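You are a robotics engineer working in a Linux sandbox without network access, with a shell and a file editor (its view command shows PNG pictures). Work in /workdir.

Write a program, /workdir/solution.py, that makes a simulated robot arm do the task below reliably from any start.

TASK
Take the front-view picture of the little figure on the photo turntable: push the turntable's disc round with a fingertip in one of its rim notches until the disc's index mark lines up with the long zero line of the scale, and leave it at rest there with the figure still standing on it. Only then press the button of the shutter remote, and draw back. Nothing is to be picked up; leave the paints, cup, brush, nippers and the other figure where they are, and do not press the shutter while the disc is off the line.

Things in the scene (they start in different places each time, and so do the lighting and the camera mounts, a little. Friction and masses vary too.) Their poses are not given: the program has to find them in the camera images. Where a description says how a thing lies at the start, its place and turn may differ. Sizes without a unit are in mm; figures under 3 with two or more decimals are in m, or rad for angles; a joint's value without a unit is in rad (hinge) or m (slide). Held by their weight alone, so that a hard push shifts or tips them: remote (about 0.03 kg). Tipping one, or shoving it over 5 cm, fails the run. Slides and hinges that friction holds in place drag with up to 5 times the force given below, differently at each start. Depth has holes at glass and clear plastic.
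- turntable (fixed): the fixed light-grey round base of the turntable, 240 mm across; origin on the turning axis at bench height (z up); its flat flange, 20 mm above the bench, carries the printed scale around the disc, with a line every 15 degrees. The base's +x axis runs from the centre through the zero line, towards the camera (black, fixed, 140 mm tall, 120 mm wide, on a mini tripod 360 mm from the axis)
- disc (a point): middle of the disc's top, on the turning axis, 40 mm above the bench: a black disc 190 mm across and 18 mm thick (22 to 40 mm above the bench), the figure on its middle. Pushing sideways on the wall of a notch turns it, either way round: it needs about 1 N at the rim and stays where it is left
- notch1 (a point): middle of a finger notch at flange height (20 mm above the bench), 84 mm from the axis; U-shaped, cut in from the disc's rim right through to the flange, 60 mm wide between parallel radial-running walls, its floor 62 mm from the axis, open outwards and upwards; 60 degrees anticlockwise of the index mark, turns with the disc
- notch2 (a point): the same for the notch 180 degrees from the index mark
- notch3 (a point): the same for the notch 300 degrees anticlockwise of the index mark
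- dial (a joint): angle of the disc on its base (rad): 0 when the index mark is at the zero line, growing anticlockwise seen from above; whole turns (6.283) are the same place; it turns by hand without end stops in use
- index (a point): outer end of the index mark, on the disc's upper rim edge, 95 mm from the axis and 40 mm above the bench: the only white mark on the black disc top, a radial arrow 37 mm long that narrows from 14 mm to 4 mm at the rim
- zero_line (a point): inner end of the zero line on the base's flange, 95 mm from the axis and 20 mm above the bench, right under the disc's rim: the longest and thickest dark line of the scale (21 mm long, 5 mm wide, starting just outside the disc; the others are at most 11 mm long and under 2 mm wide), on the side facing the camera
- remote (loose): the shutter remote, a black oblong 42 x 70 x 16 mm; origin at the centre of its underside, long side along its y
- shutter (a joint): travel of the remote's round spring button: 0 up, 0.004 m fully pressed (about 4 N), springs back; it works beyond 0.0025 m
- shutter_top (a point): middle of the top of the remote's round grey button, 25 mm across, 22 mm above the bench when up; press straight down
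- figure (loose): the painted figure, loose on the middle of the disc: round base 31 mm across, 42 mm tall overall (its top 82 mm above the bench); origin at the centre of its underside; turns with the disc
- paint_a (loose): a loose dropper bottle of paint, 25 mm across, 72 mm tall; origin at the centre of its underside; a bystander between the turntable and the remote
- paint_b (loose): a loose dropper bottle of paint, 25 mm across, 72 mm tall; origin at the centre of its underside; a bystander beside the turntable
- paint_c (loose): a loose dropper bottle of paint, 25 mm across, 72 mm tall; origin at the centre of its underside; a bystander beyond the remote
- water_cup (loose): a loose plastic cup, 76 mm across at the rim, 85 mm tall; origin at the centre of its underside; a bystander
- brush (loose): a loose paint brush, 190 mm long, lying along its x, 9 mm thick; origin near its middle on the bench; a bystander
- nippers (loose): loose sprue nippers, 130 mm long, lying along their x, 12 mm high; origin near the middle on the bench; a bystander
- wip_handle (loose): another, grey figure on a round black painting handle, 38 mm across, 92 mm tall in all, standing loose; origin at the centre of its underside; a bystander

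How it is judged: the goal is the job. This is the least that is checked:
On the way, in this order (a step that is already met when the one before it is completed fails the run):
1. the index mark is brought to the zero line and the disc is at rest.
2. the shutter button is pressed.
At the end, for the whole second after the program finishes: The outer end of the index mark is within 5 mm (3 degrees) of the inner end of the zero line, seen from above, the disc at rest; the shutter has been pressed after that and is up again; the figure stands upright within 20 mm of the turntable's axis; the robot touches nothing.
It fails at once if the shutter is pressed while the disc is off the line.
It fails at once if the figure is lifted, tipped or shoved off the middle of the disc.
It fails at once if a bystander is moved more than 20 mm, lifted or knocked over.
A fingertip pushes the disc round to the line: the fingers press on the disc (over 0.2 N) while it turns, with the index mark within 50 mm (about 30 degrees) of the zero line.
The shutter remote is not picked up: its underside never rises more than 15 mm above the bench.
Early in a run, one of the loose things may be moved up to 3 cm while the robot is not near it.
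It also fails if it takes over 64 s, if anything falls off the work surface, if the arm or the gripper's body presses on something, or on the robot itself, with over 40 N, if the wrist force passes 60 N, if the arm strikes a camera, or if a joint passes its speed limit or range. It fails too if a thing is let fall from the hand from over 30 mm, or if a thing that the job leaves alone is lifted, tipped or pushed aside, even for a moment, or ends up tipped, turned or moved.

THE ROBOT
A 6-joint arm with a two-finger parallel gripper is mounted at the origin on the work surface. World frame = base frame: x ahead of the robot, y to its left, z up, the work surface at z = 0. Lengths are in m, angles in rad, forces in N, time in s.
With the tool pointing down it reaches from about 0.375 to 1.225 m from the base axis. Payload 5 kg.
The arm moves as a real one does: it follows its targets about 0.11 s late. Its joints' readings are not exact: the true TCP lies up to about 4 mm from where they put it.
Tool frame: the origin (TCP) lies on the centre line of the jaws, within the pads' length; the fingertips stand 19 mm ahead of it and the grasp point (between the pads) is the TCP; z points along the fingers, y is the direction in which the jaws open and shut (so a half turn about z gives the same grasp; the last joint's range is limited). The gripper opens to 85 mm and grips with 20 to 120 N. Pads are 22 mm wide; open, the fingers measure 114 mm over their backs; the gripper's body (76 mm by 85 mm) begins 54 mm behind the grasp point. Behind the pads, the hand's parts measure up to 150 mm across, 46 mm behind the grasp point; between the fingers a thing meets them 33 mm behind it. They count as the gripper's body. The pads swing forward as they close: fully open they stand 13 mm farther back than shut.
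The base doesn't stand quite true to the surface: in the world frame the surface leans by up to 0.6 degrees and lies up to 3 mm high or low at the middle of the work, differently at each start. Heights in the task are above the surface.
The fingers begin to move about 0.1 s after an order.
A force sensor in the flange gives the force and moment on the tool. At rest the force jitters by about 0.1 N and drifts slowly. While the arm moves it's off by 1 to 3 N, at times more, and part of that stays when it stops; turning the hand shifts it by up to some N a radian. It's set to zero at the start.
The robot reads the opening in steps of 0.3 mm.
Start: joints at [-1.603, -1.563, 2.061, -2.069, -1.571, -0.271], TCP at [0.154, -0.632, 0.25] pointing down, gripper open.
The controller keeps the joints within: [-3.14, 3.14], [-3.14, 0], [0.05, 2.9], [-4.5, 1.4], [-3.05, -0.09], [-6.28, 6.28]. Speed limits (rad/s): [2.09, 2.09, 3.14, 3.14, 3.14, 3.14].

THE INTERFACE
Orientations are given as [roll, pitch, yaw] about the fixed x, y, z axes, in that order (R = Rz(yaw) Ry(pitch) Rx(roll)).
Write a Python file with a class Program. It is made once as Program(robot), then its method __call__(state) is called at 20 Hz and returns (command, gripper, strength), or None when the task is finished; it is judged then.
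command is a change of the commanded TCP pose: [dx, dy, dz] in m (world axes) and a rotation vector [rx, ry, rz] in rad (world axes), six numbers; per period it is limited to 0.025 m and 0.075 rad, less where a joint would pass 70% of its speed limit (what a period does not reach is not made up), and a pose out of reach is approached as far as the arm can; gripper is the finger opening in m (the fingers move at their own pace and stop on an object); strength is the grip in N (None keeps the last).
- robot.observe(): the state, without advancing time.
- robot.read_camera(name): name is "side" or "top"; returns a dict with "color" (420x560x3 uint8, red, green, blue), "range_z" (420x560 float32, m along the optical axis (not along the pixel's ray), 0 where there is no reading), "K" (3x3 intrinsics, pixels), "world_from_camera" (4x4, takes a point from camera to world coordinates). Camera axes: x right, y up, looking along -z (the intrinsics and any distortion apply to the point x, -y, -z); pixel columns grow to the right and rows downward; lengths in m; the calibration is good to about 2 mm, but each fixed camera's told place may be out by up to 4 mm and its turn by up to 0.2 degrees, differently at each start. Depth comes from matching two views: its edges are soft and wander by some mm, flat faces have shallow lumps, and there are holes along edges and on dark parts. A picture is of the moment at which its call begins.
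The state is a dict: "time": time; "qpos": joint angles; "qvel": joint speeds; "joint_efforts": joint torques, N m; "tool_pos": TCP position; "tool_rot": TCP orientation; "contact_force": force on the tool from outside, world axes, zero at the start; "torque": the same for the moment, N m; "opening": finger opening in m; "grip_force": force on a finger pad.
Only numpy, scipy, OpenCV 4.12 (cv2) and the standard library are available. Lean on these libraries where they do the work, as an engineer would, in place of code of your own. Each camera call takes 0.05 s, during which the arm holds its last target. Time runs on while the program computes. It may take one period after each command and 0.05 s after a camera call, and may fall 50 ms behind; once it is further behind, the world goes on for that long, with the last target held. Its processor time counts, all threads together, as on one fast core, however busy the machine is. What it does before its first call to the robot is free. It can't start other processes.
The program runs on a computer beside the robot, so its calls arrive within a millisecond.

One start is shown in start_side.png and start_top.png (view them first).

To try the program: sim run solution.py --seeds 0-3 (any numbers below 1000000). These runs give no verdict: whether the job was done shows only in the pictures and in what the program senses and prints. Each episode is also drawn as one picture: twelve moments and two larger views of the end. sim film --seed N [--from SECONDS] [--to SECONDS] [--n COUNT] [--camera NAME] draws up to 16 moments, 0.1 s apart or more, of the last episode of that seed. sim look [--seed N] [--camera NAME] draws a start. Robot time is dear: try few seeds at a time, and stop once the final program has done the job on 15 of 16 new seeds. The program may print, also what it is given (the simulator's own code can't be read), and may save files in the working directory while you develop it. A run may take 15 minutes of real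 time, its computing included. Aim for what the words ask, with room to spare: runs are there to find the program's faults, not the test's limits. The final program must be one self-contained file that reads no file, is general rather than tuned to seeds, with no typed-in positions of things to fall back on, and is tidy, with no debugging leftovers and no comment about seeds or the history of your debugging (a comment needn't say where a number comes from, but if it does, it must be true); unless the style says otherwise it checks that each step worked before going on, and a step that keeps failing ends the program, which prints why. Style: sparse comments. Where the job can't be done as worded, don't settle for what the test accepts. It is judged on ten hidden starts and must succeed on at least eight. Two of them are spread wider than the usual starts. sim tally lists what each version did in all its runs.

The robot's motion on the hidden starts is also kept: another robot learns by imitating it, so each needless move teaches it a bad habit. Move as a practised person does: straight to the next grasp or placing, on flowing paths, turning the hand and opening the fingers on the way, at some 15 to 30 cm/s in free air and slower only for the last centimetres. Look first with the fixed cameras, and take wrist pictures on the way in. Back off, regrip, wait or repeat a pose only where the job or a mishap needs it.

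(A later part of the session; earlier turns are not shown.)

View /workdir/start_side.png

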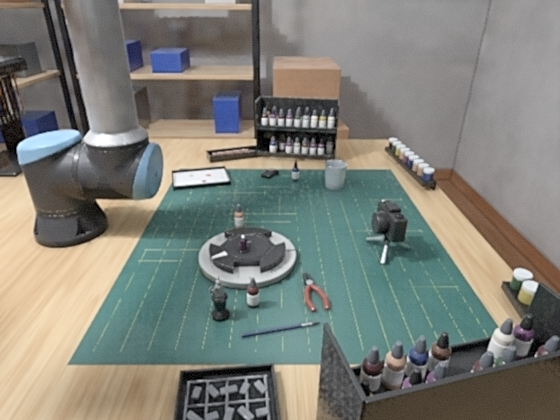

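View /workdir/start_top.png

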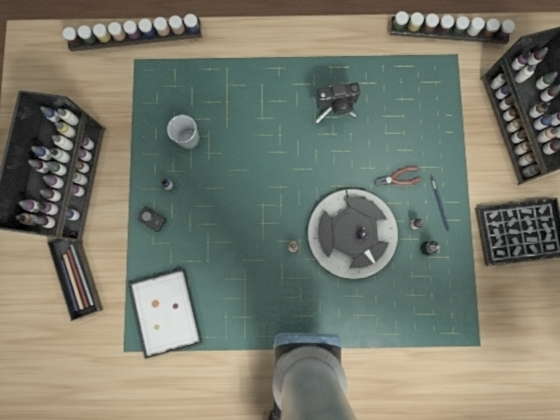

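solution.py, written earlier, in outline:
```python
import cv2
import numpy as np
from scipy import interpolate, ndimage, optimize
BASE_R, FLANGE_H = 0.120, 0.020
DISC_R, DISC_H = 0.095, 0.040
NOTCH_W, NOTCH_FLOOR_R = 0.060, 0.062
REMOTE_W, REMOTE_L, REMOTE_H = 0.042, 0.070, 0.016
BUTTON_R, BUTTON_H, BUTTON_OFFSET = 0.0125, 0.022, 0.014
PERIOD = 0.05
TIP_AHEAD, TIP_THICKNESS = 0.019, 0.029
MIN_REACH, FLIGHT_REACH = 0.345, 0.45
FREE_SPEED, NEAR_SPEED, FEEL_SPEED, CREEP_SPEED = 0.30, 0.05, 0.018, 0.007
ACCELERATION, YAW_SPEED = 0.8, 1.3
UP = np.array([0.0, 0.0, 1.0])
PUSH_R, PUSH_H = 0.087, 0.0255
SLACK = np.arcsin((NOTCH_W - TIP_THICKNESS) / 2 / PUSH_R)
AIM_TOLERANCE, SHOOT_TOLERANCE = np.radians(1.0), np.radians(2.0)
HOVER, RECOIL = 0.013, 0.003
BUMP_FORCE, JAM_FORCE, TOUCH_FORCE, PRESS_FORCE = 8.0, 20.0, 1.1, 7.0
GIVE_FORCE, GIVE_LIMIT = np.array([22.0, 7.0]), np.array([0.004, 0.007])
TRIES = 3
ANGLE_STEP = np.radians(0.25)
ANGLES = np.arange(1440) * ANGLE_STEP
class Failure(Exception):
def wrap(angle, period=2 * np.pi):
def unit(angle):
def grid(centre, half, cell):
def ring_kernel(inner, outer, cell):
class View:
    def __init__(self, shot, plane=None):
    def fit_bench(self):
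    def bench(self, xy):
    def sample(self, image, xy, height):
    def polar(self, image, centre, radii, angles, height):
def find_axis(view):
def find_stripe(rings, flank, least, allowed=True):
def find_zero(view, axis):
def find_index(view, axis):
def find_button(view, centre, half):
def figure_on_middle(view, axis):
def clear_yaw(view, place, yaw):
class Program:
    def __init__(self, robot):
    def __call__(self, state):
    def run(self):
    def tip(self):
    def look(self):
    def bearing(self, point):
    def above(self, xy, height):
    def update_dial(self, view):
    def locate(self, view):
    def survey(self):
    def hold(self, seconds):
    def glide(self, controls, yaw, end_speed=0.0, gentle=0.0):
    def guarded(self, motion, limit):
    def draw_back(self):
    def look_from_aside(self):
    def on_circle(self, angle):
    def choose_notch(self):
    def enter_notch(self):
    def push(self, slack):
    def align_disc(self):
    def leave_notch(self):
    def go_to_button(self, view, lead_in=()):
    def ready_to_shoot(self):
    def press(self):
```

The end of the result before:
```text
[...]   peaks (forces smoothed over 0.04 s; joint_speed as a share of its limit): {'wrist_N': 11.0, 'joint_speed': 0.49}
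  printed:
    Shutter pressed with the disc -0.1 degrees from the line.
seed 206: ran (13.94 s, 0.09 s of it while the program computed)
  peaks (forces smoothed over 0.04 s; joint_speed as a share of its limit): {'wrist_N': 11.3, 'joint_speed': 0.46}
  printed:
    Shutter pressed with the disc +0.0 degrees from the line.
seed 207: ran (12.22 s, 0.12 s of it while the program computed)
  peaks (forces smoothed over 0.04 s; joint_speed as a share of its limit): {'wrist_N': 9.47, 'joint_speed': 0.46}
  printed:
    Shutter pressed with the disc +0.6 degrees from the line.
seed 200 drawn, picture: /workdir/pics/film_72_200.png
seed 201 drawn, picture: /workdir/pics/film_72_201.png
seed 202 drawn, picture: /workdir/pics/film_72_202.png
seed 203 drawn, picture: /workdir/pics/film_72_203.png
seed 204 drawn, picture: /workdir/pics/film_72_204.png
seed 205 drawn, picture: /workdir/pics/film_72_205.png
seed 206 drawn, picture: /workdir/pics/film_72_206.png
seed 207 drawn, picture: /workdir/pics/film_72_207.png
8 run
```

```bash
cd /workdir; sim run solution.py --seeds 208-215 | grep -v drawn; cat > ends.py <<'E'
import cv2,glob,numpy as np
F=sorted(glob.glob('pics/film_*_2[01][0-9].png'),key=lambda f:f[-7:]);o=[];p=[]
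for f in F:
    im=cv2.imread(f);t=im[715:1075,90:530].copy();cv2.putText(t,f[-7:-4],(5,20),0,.7,(0,255,255),2);o.append(t)
    a=cv2.cvtColor(im[0:225,0:300],6);b=cv2.cvtColor(im[450:675,900:1200],6)
    p.append(cv2.resize(np.dstack([b,b,a])[70:200,70:240],None,fx=2.6,fy=2.6,interpolation=cv2.INTER_CUBIC))
for n,l in(('a',o),('b',p)): cv2.imwrite(n+'.png',np.vstack([np.hstack(l[i:i+4]) for i in range(0,16,4)]))
E
python3 ends.py; sim tally | tail -8
```

View /workdir/a.png

View /workdir/b.png

```text
seed 208: ran (13.68 s, 0.13 s of it while the program computed)
  peaks (forces smoothed over 0.04 s; joint_speed as a share of its limit): {'wrist_N': 8.53, 'joint_speed': 0.47}
  printed:
    Shutter pressed with the disc +0.0 degrees from the line.
seed 209: ran (12.43 s, 0.13 s of it while the program computed)
  peaks (forces smoothed over 0.04 s; joint_speed as a share of its limit): {'wrist_N': 11.4, 'joint_speed': 0.49}
  printed:
    Shutter pressed with the disc -0.1 degrees from the line.
seed 210: ran (11.92 s, 0.12 s of it while the program computed)
  peaks (forces smoothed over 0.04 s; joint_speed as a share of its limit): {'wrist_N': 13.58, 'joint_speed': 0.45}
  printed:
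    Shutter pressed with the disc -0.2 degrees from the line.
seed 211: ran (12.82 s, 0.12 s of it while the program computed)
  peaks (forces smoothed over 0.04 s; joint_speed as a share of its limit): {'wrist_N': 9.71, 'joint_speed': 0.51}
  printed:
    Shutter pressed with the disc -0.4 degrees from the line.
seed 212: ran (13.02 s, 0.12 s of it while the program computed)
  peaks (forces smoothed over 0.04 s; joint_speed as a share of its limit): {'wrist_N': 11.41, 'joint_speed': 0.44}
  printed:
    Shutter pressed with the disc -0.3 degrees from the line.
seed 213: ran (12.22 s, 0.12 s of it while the program computed)
  peaks (forces smoothed over 0.04 s; joint_speed as a share of its limit): {'wrist_N': 10.81, 'joint_speed': 0.47}
  printed:
    Shutter pressed with the disc -0.4 degrees from the line.
seed 214: ran (13.76 s, 0.11 s of it while the program computed)
  peaks (forces smoothed over 0.04 s; joint_speed as a share of its limit): {'wrist_N': 9.84, 'joint_speed': 0.44}
  printed:
    Shutter pressed with the disc +0.4 degrees from the line.
seed 215: ran (12.17 s, 0.12 s of it while the program computed)
  peaks (forces smoothed over 0.04 s; joint_speed as a share of its limit): {'wrist_N': 10.49, 'joint_speed': 0.5}
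  printed:
    Shutter pressed with the disc +0.1 degrees from the line.
8 run
version 7, f1.py: 1 runs, on seeds 8; peak wrist force 63 N, highest fall 0 mm, largest shift of a thing to be left alone 0 mm
version 8, f2.py: 1 runs, on seeds 12; peak wrist force 62 N, highest fall 0 mm, largest shift of a thing to be left alone 0 mm
version 9, f1.py: 1 runs, on seeds 8; peak wrist force 57 N, highest fall 0 mm, largest shift of a thing to be left alone 0 mm
version 10, f2.py: 1 runs, on seeds 12; peak wrist force 47 N, highest fall 0 mm, largest shift of a thing to be left alone 0 mm
version 11, f1.py: 1 runs, on seeds 8; peak wrist force 36 N, highest fall 0 mm, largest shift of a thing to be left alone 0 mm
version 12, f2.py: 1 runs, on seeds 12; peak wrist force 28 N, highest fall 0 mm, largest shift of a thing to be left alone 0 mm
version 13, exp.py: 1 runs, on seeds 3; peak wrist force 1 N, highest fall 0 mm, largest shift of a thing to be left alone 0 mm
version 14, solution.py as it stands: 16 runs, on seeds 200-215; peak wrist force 14 N, highest fall 0 mm, largest shift of a thing to be left alone 0 mm
```

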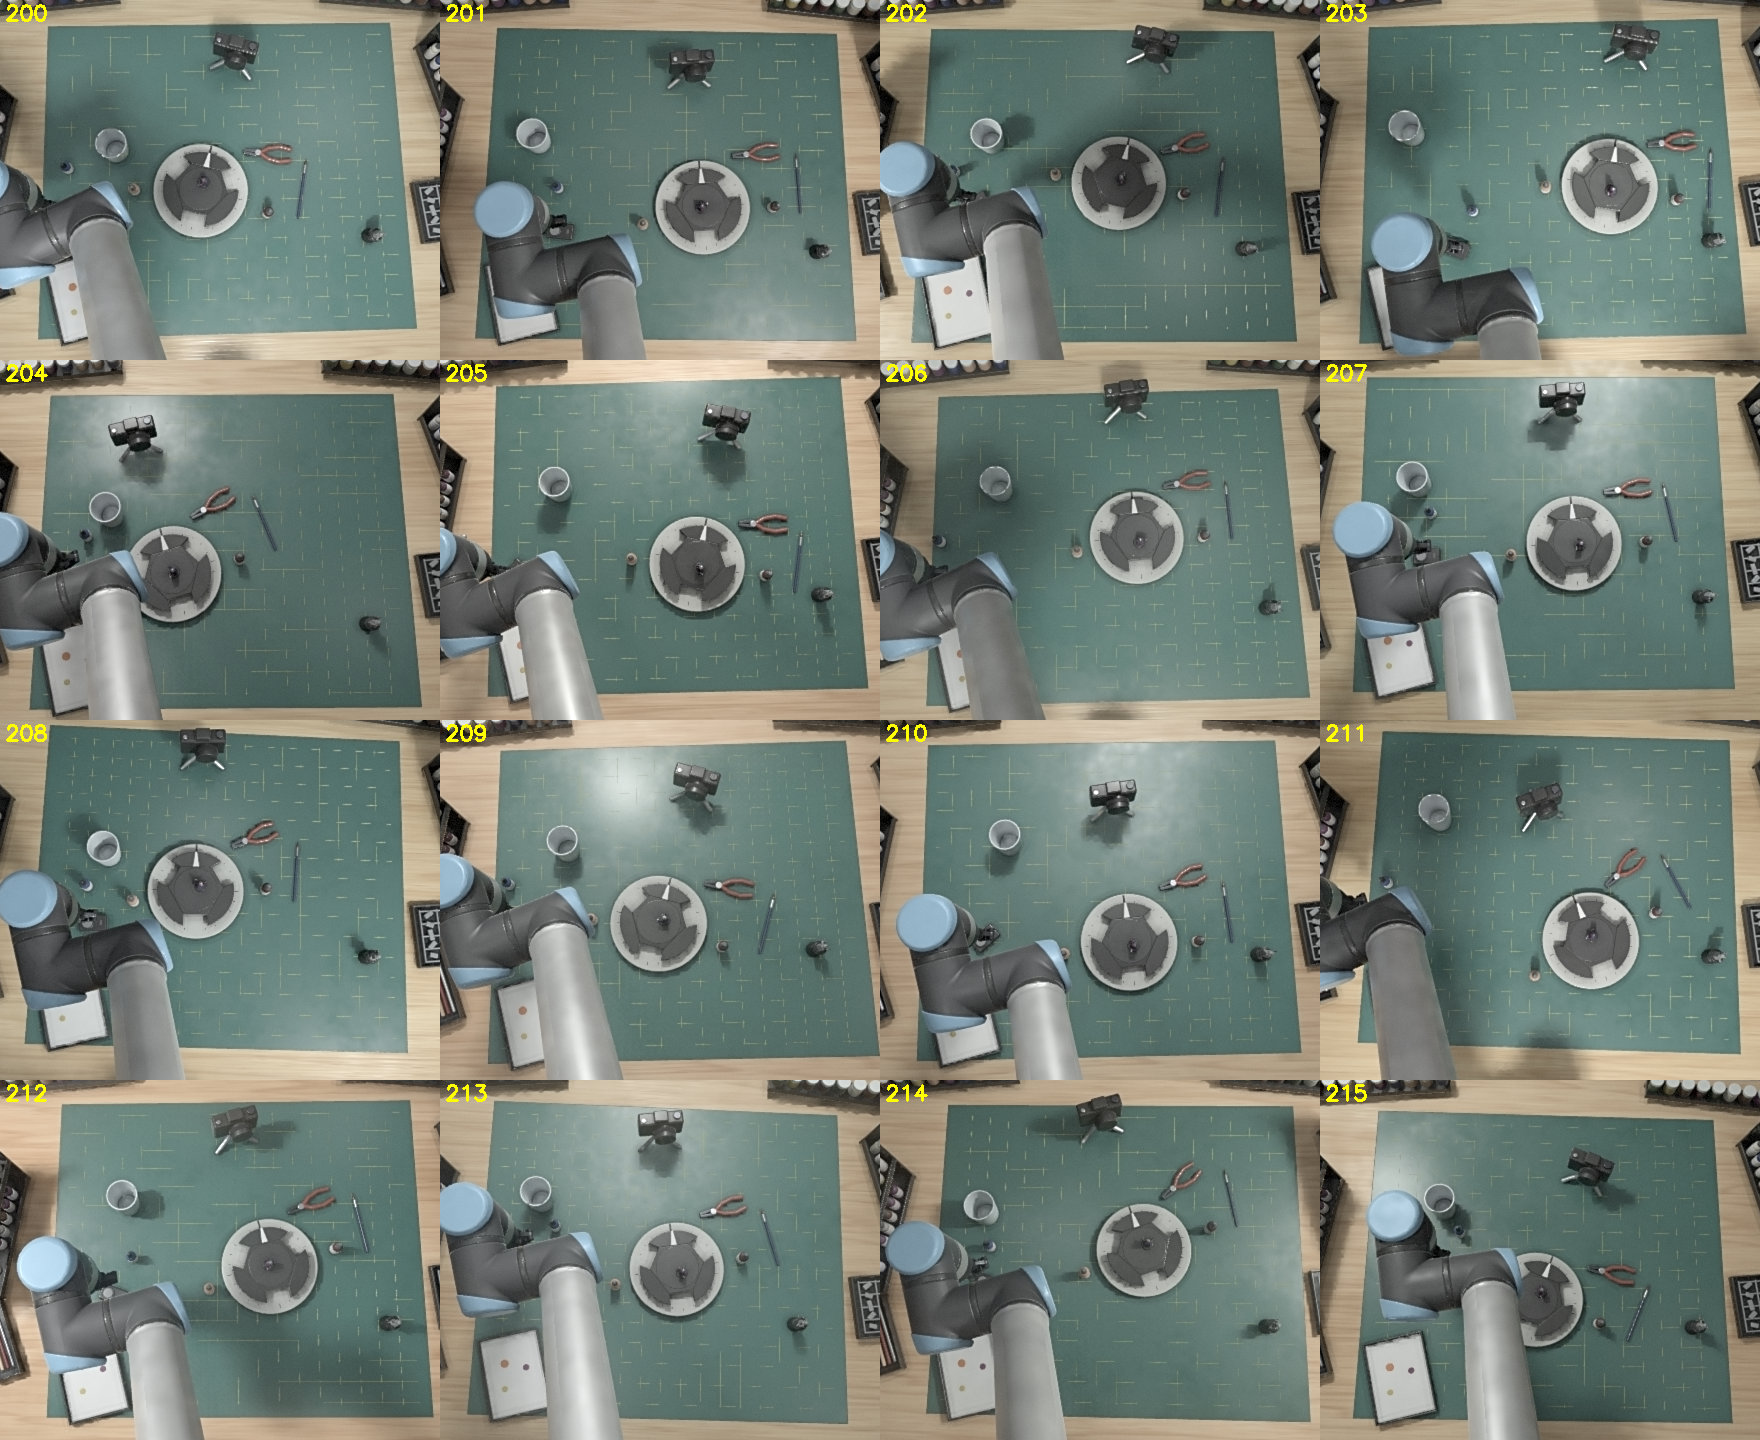

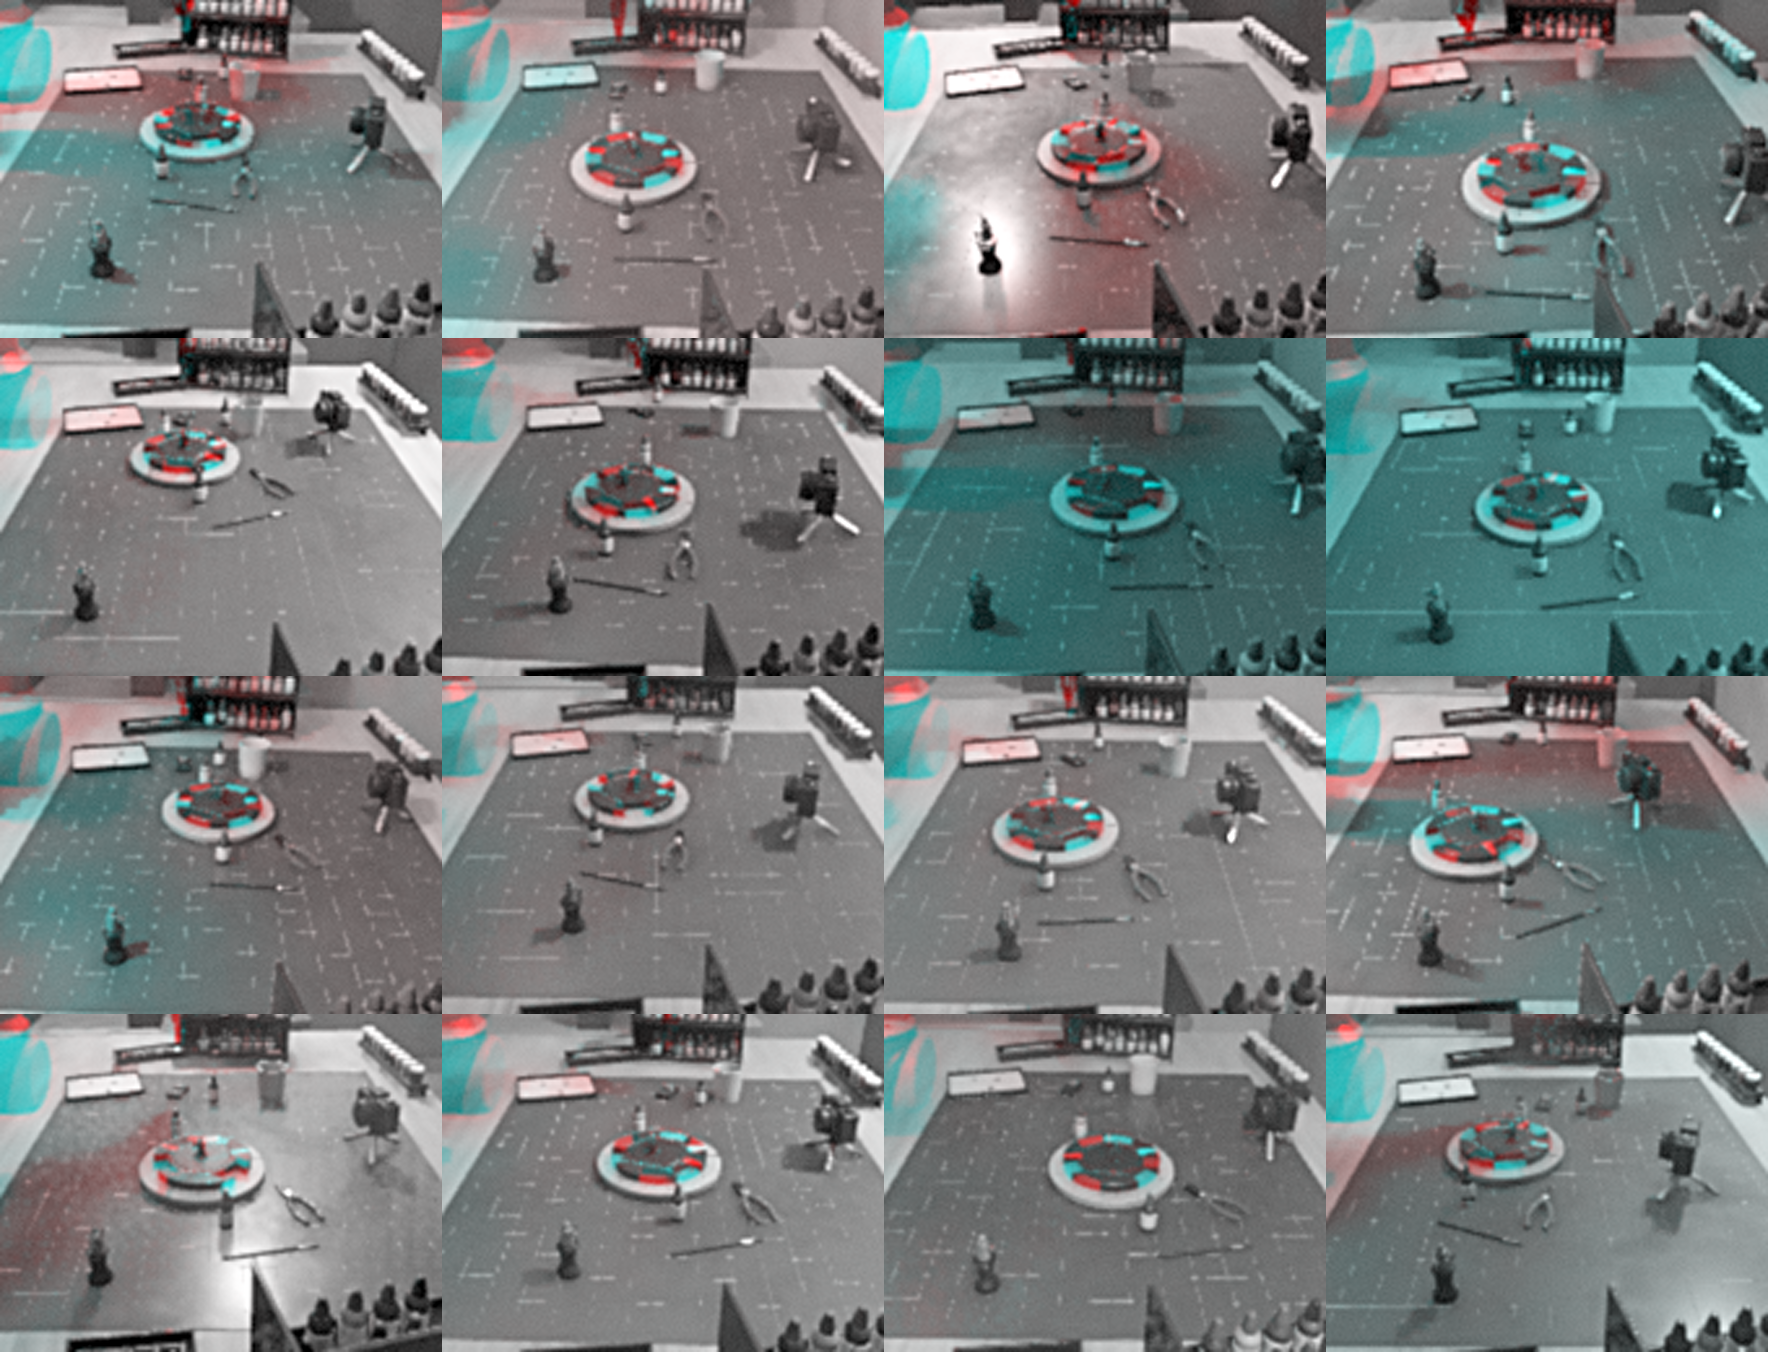

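```bash
cd /workdir; python3 - <<'E'
import cv2,glob,numpy as np
for f in sorted(glob.glob('pics/film_*_2[01][0-9].png'),key=lambda f:f[-7:]):
    im=cv2.cvtColor(cv2.imread(f),6).astype(np.float32)
    fr=[im[r*225:(r+1)*225,c*300:(c+1)*300][140:225,160:300].copy() for r in range(3) for c in range(4)]
    w=cv2.createHanningWindow((140,85),cv2.CV_32F)
    print(f[-7:-4],[round(float(np.hypot(*cv2.phaseCorrelate(fr[0].copy(),x.copy(),w)[0])),1) for x in fr[1:]])
im=cv2.imread(glob.glob('pics/film_*_203.png')[0]);cv2.imwrite('a.png',cv2.resize(im[845:955,325:435],None,fx=7,fy=7,interpolation=cv2.INTER_CUBIC))
E
```

View /workdir/a.png

```text
200 [0.0, 0.0, 0.0, 0.0, 0.0, 0.0, 0.0, 0.0, 0.0, 0.0, 0.0]
201 [0.0, 0.0, 0.0, 0.0, 0.0, 0.0, 0.0, 0.0, 0.0, 0.0, 0.0]
202 [0.0, 0.0, 0.0, 0.0, 0.0, 0.0, 0.0, 0.0, 0.0, 0.0, 0.0]
203 [0.1, 0.0, 0.0, 0.0, 0.0, 0.1, 0.1, 0.0, 0.0, 0.1, 0.1]
204 [0.0, 0.0, 0.0, 0.0, 0.0, 0.0, 0.0, 0.0, 0.0, 0.0, 0.0]
205 [0.0, 0.0, 0.0, 0.0, 0.0, 0.0, 0.0, 0.0, 0.0, 0.0, 0.0]
206 [0.0, 0.0, 0.1, 0.1, 0.0, 0.0, 0.0, 0.0, 0.0, 0.0, 0.0]
207 [0.0, 0.0, 0.0, 0.0, 0.0, 0.0, 0.1, 0.0, 0.0, 0.1, 0.1]
208 [0.0, 0.0, 0.0, 0.0, 0.0, 0.0, 0.0, 0.0, 0.0, 0.0, 0.0]
209 [0.0, 0.0, 0.0, 0.0, 0.0, 0.0, 0.0, 0.0, 0.0, 0.0, 0.0]
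210 [0.0, 0.0, 0.0, 0.0, 0.0, 0.0, 0.0, 0.0, 0.0, 0.0, 0.0]
211 [0.0, 0.1, 0.1, 0.1, 0.1, 0.1, 0.1, 0.1, 0.1, 0.1, 0.1]
212 [0.0, 0.0, 0.0, 0.0, 0.0, 0.0, 0.0, 0.0, 0.0, 0.0, 0.0]
213 [0.0, 0.0, 0.0, 0.0, 0.0, 0.0, 0.0, 0.0, 0.0, 0.0, 0.0]
214 [0.0, 0.0, 0.0, 0.0, 0.0, 0.0, 0.0, 0.0, 0.0, 0.0, 0.0]
215 [0.0, 0.0, 0.0, 0.0, 0.0, 0.0, 0.0, 0.0, 0.0, 0.0, 0.0]
```

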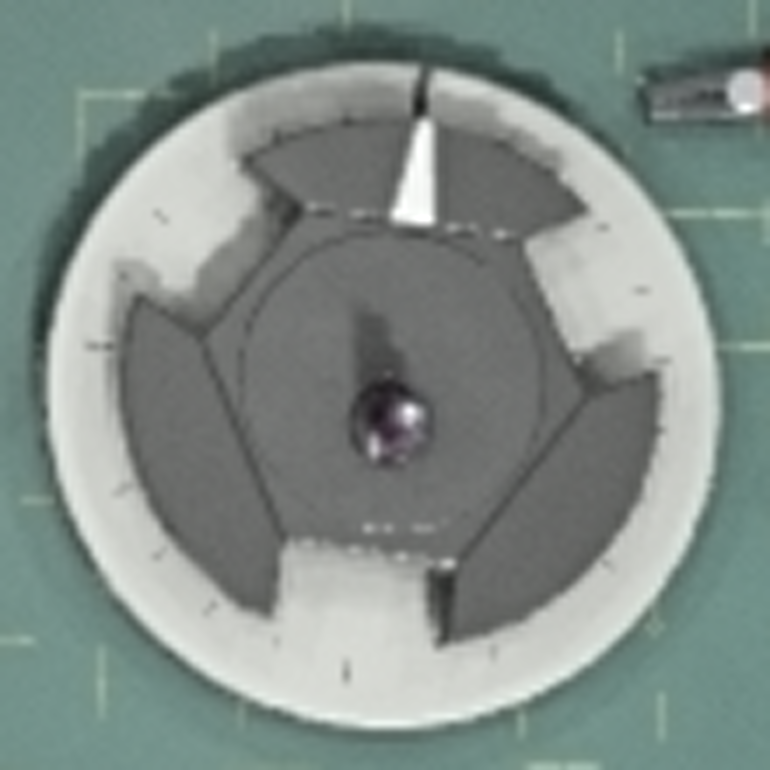

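```bash
cd /workdir; sim look --seed 203 --camera top; cat > fg.py <<'E'
import pickle,glob
from solution import *
o=[]
for f in sorted(glob.glob('data/r_*')):
    d=pickle.load(open(f,'rb'));col=[]
    for k in (0,-2):
        c=d['shots'][k][2];v=View(c,d['plane']);a=find_index(v,d['axis'])
        xy=d['axis']+grid(0,.045,.0004)@np.stack([unit(a),unit(a+np.pi/2)])
        im=np.clip(v.sample(c['color'],xy,.043)*1.8,0,255).astype(np.uint8)[...,::-1].copy();cv2.circle(im,(112,112),50,(0,255,0));col.append(im)
    o.append(np.vstack(col))
cv2.imwrite('a.png',np.hstack(o))
E
python3 fg.py; ls -t pics | head -1
```

View /workdir/a.png

```text
picture: /workdir/pics/look_1.png
look_1.png
```

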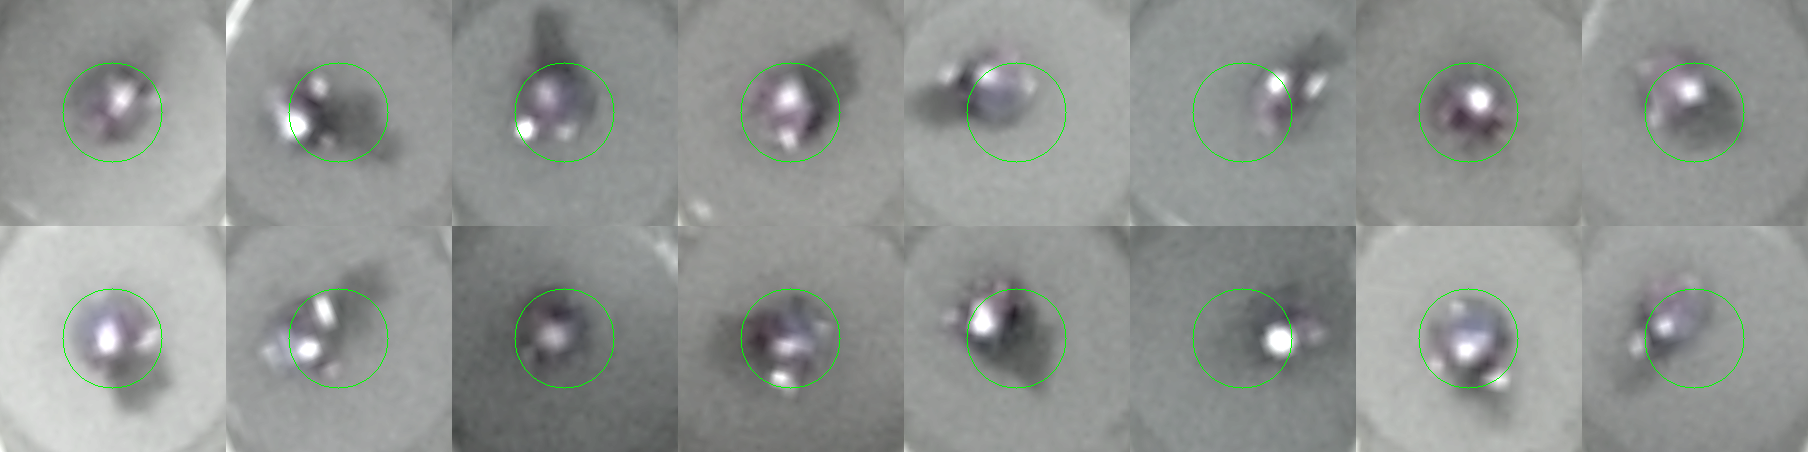

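```bash
cd /workdir; rm -rf data __pycache__ a.png b.png c.png m_*.png *.tail; find . -maxdepth 1 -name '*.py' ! -name solution.py -delete; ls; sim tally
```

```text
pics
solution.py
start_side.png
start_top.png
versions 1-2: 10 runs
version 3, dev.py: 6 runs, on seeds 2-7; peak wrist force 53 N, highest fall 0 mm, largest shift of a thing to be left alone 0 mm
version 4, exp.py: 1 runs, on seeds 5; peak wrist force 15 N, highest fall 0 mm, largest shift of a thing to be left alone 0 mm
version 5, dev.py: 8 runs, on seeds 4-5,8-13; peak wrist force 14 N, highest fall 0 mm, largest shift of a thing to be left alone 0 mm
version 6, cap.py: 32 runs, on seeds 100-131; peak wrist force 0 N, highest fall 0 mm, largest shift of a thing to be left alone 0 mm
version 7, f1.py: 1 runs, on seeds 8; peak wrist force 63 N, highest fall 0 mm, largest shift of a thing to be left alone 0 mm
version 8, f2.py: 1 runs, on seeds 12; peak wrist force 62 N, highest fall 0 mm, largest shift of a thing to be left alone 0 mm
version 9, f1.py: 1 runs, on seeds 8; peak wrist force 57 N, highest fall 0 mm, largest shift of a thing to be left alone 0 mm
version 10, f2.py: 1 runs, on seeds 12; peak wrist force 47 N, highest fall 0 mm, largest shift of a thing to be left alone 0 mm
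version 11, f1.py: 1 runs, on seeds 8; peak wrist force 36 N, highest fall 0 mm, largest shift of a thing to be left alone 0 mm
version 12, f2.py: 1 runs, on seeds 12; peak wrist force 28 N, highest fall 0 mm, largest shift of a thing to be left alone 0 mm
version 13, exp.py: 1 runs, on seeds 3; peak wrist force 1 N, highest fall 0 mm, largest shift of a thing to be left alone 0 mm
version 14, solution.py as it stands: 16 runs, on seeds 200-215; peak wrist force 14 N, highest fall 0 mm, largest shift of a thing to be left alone 0 mm
```

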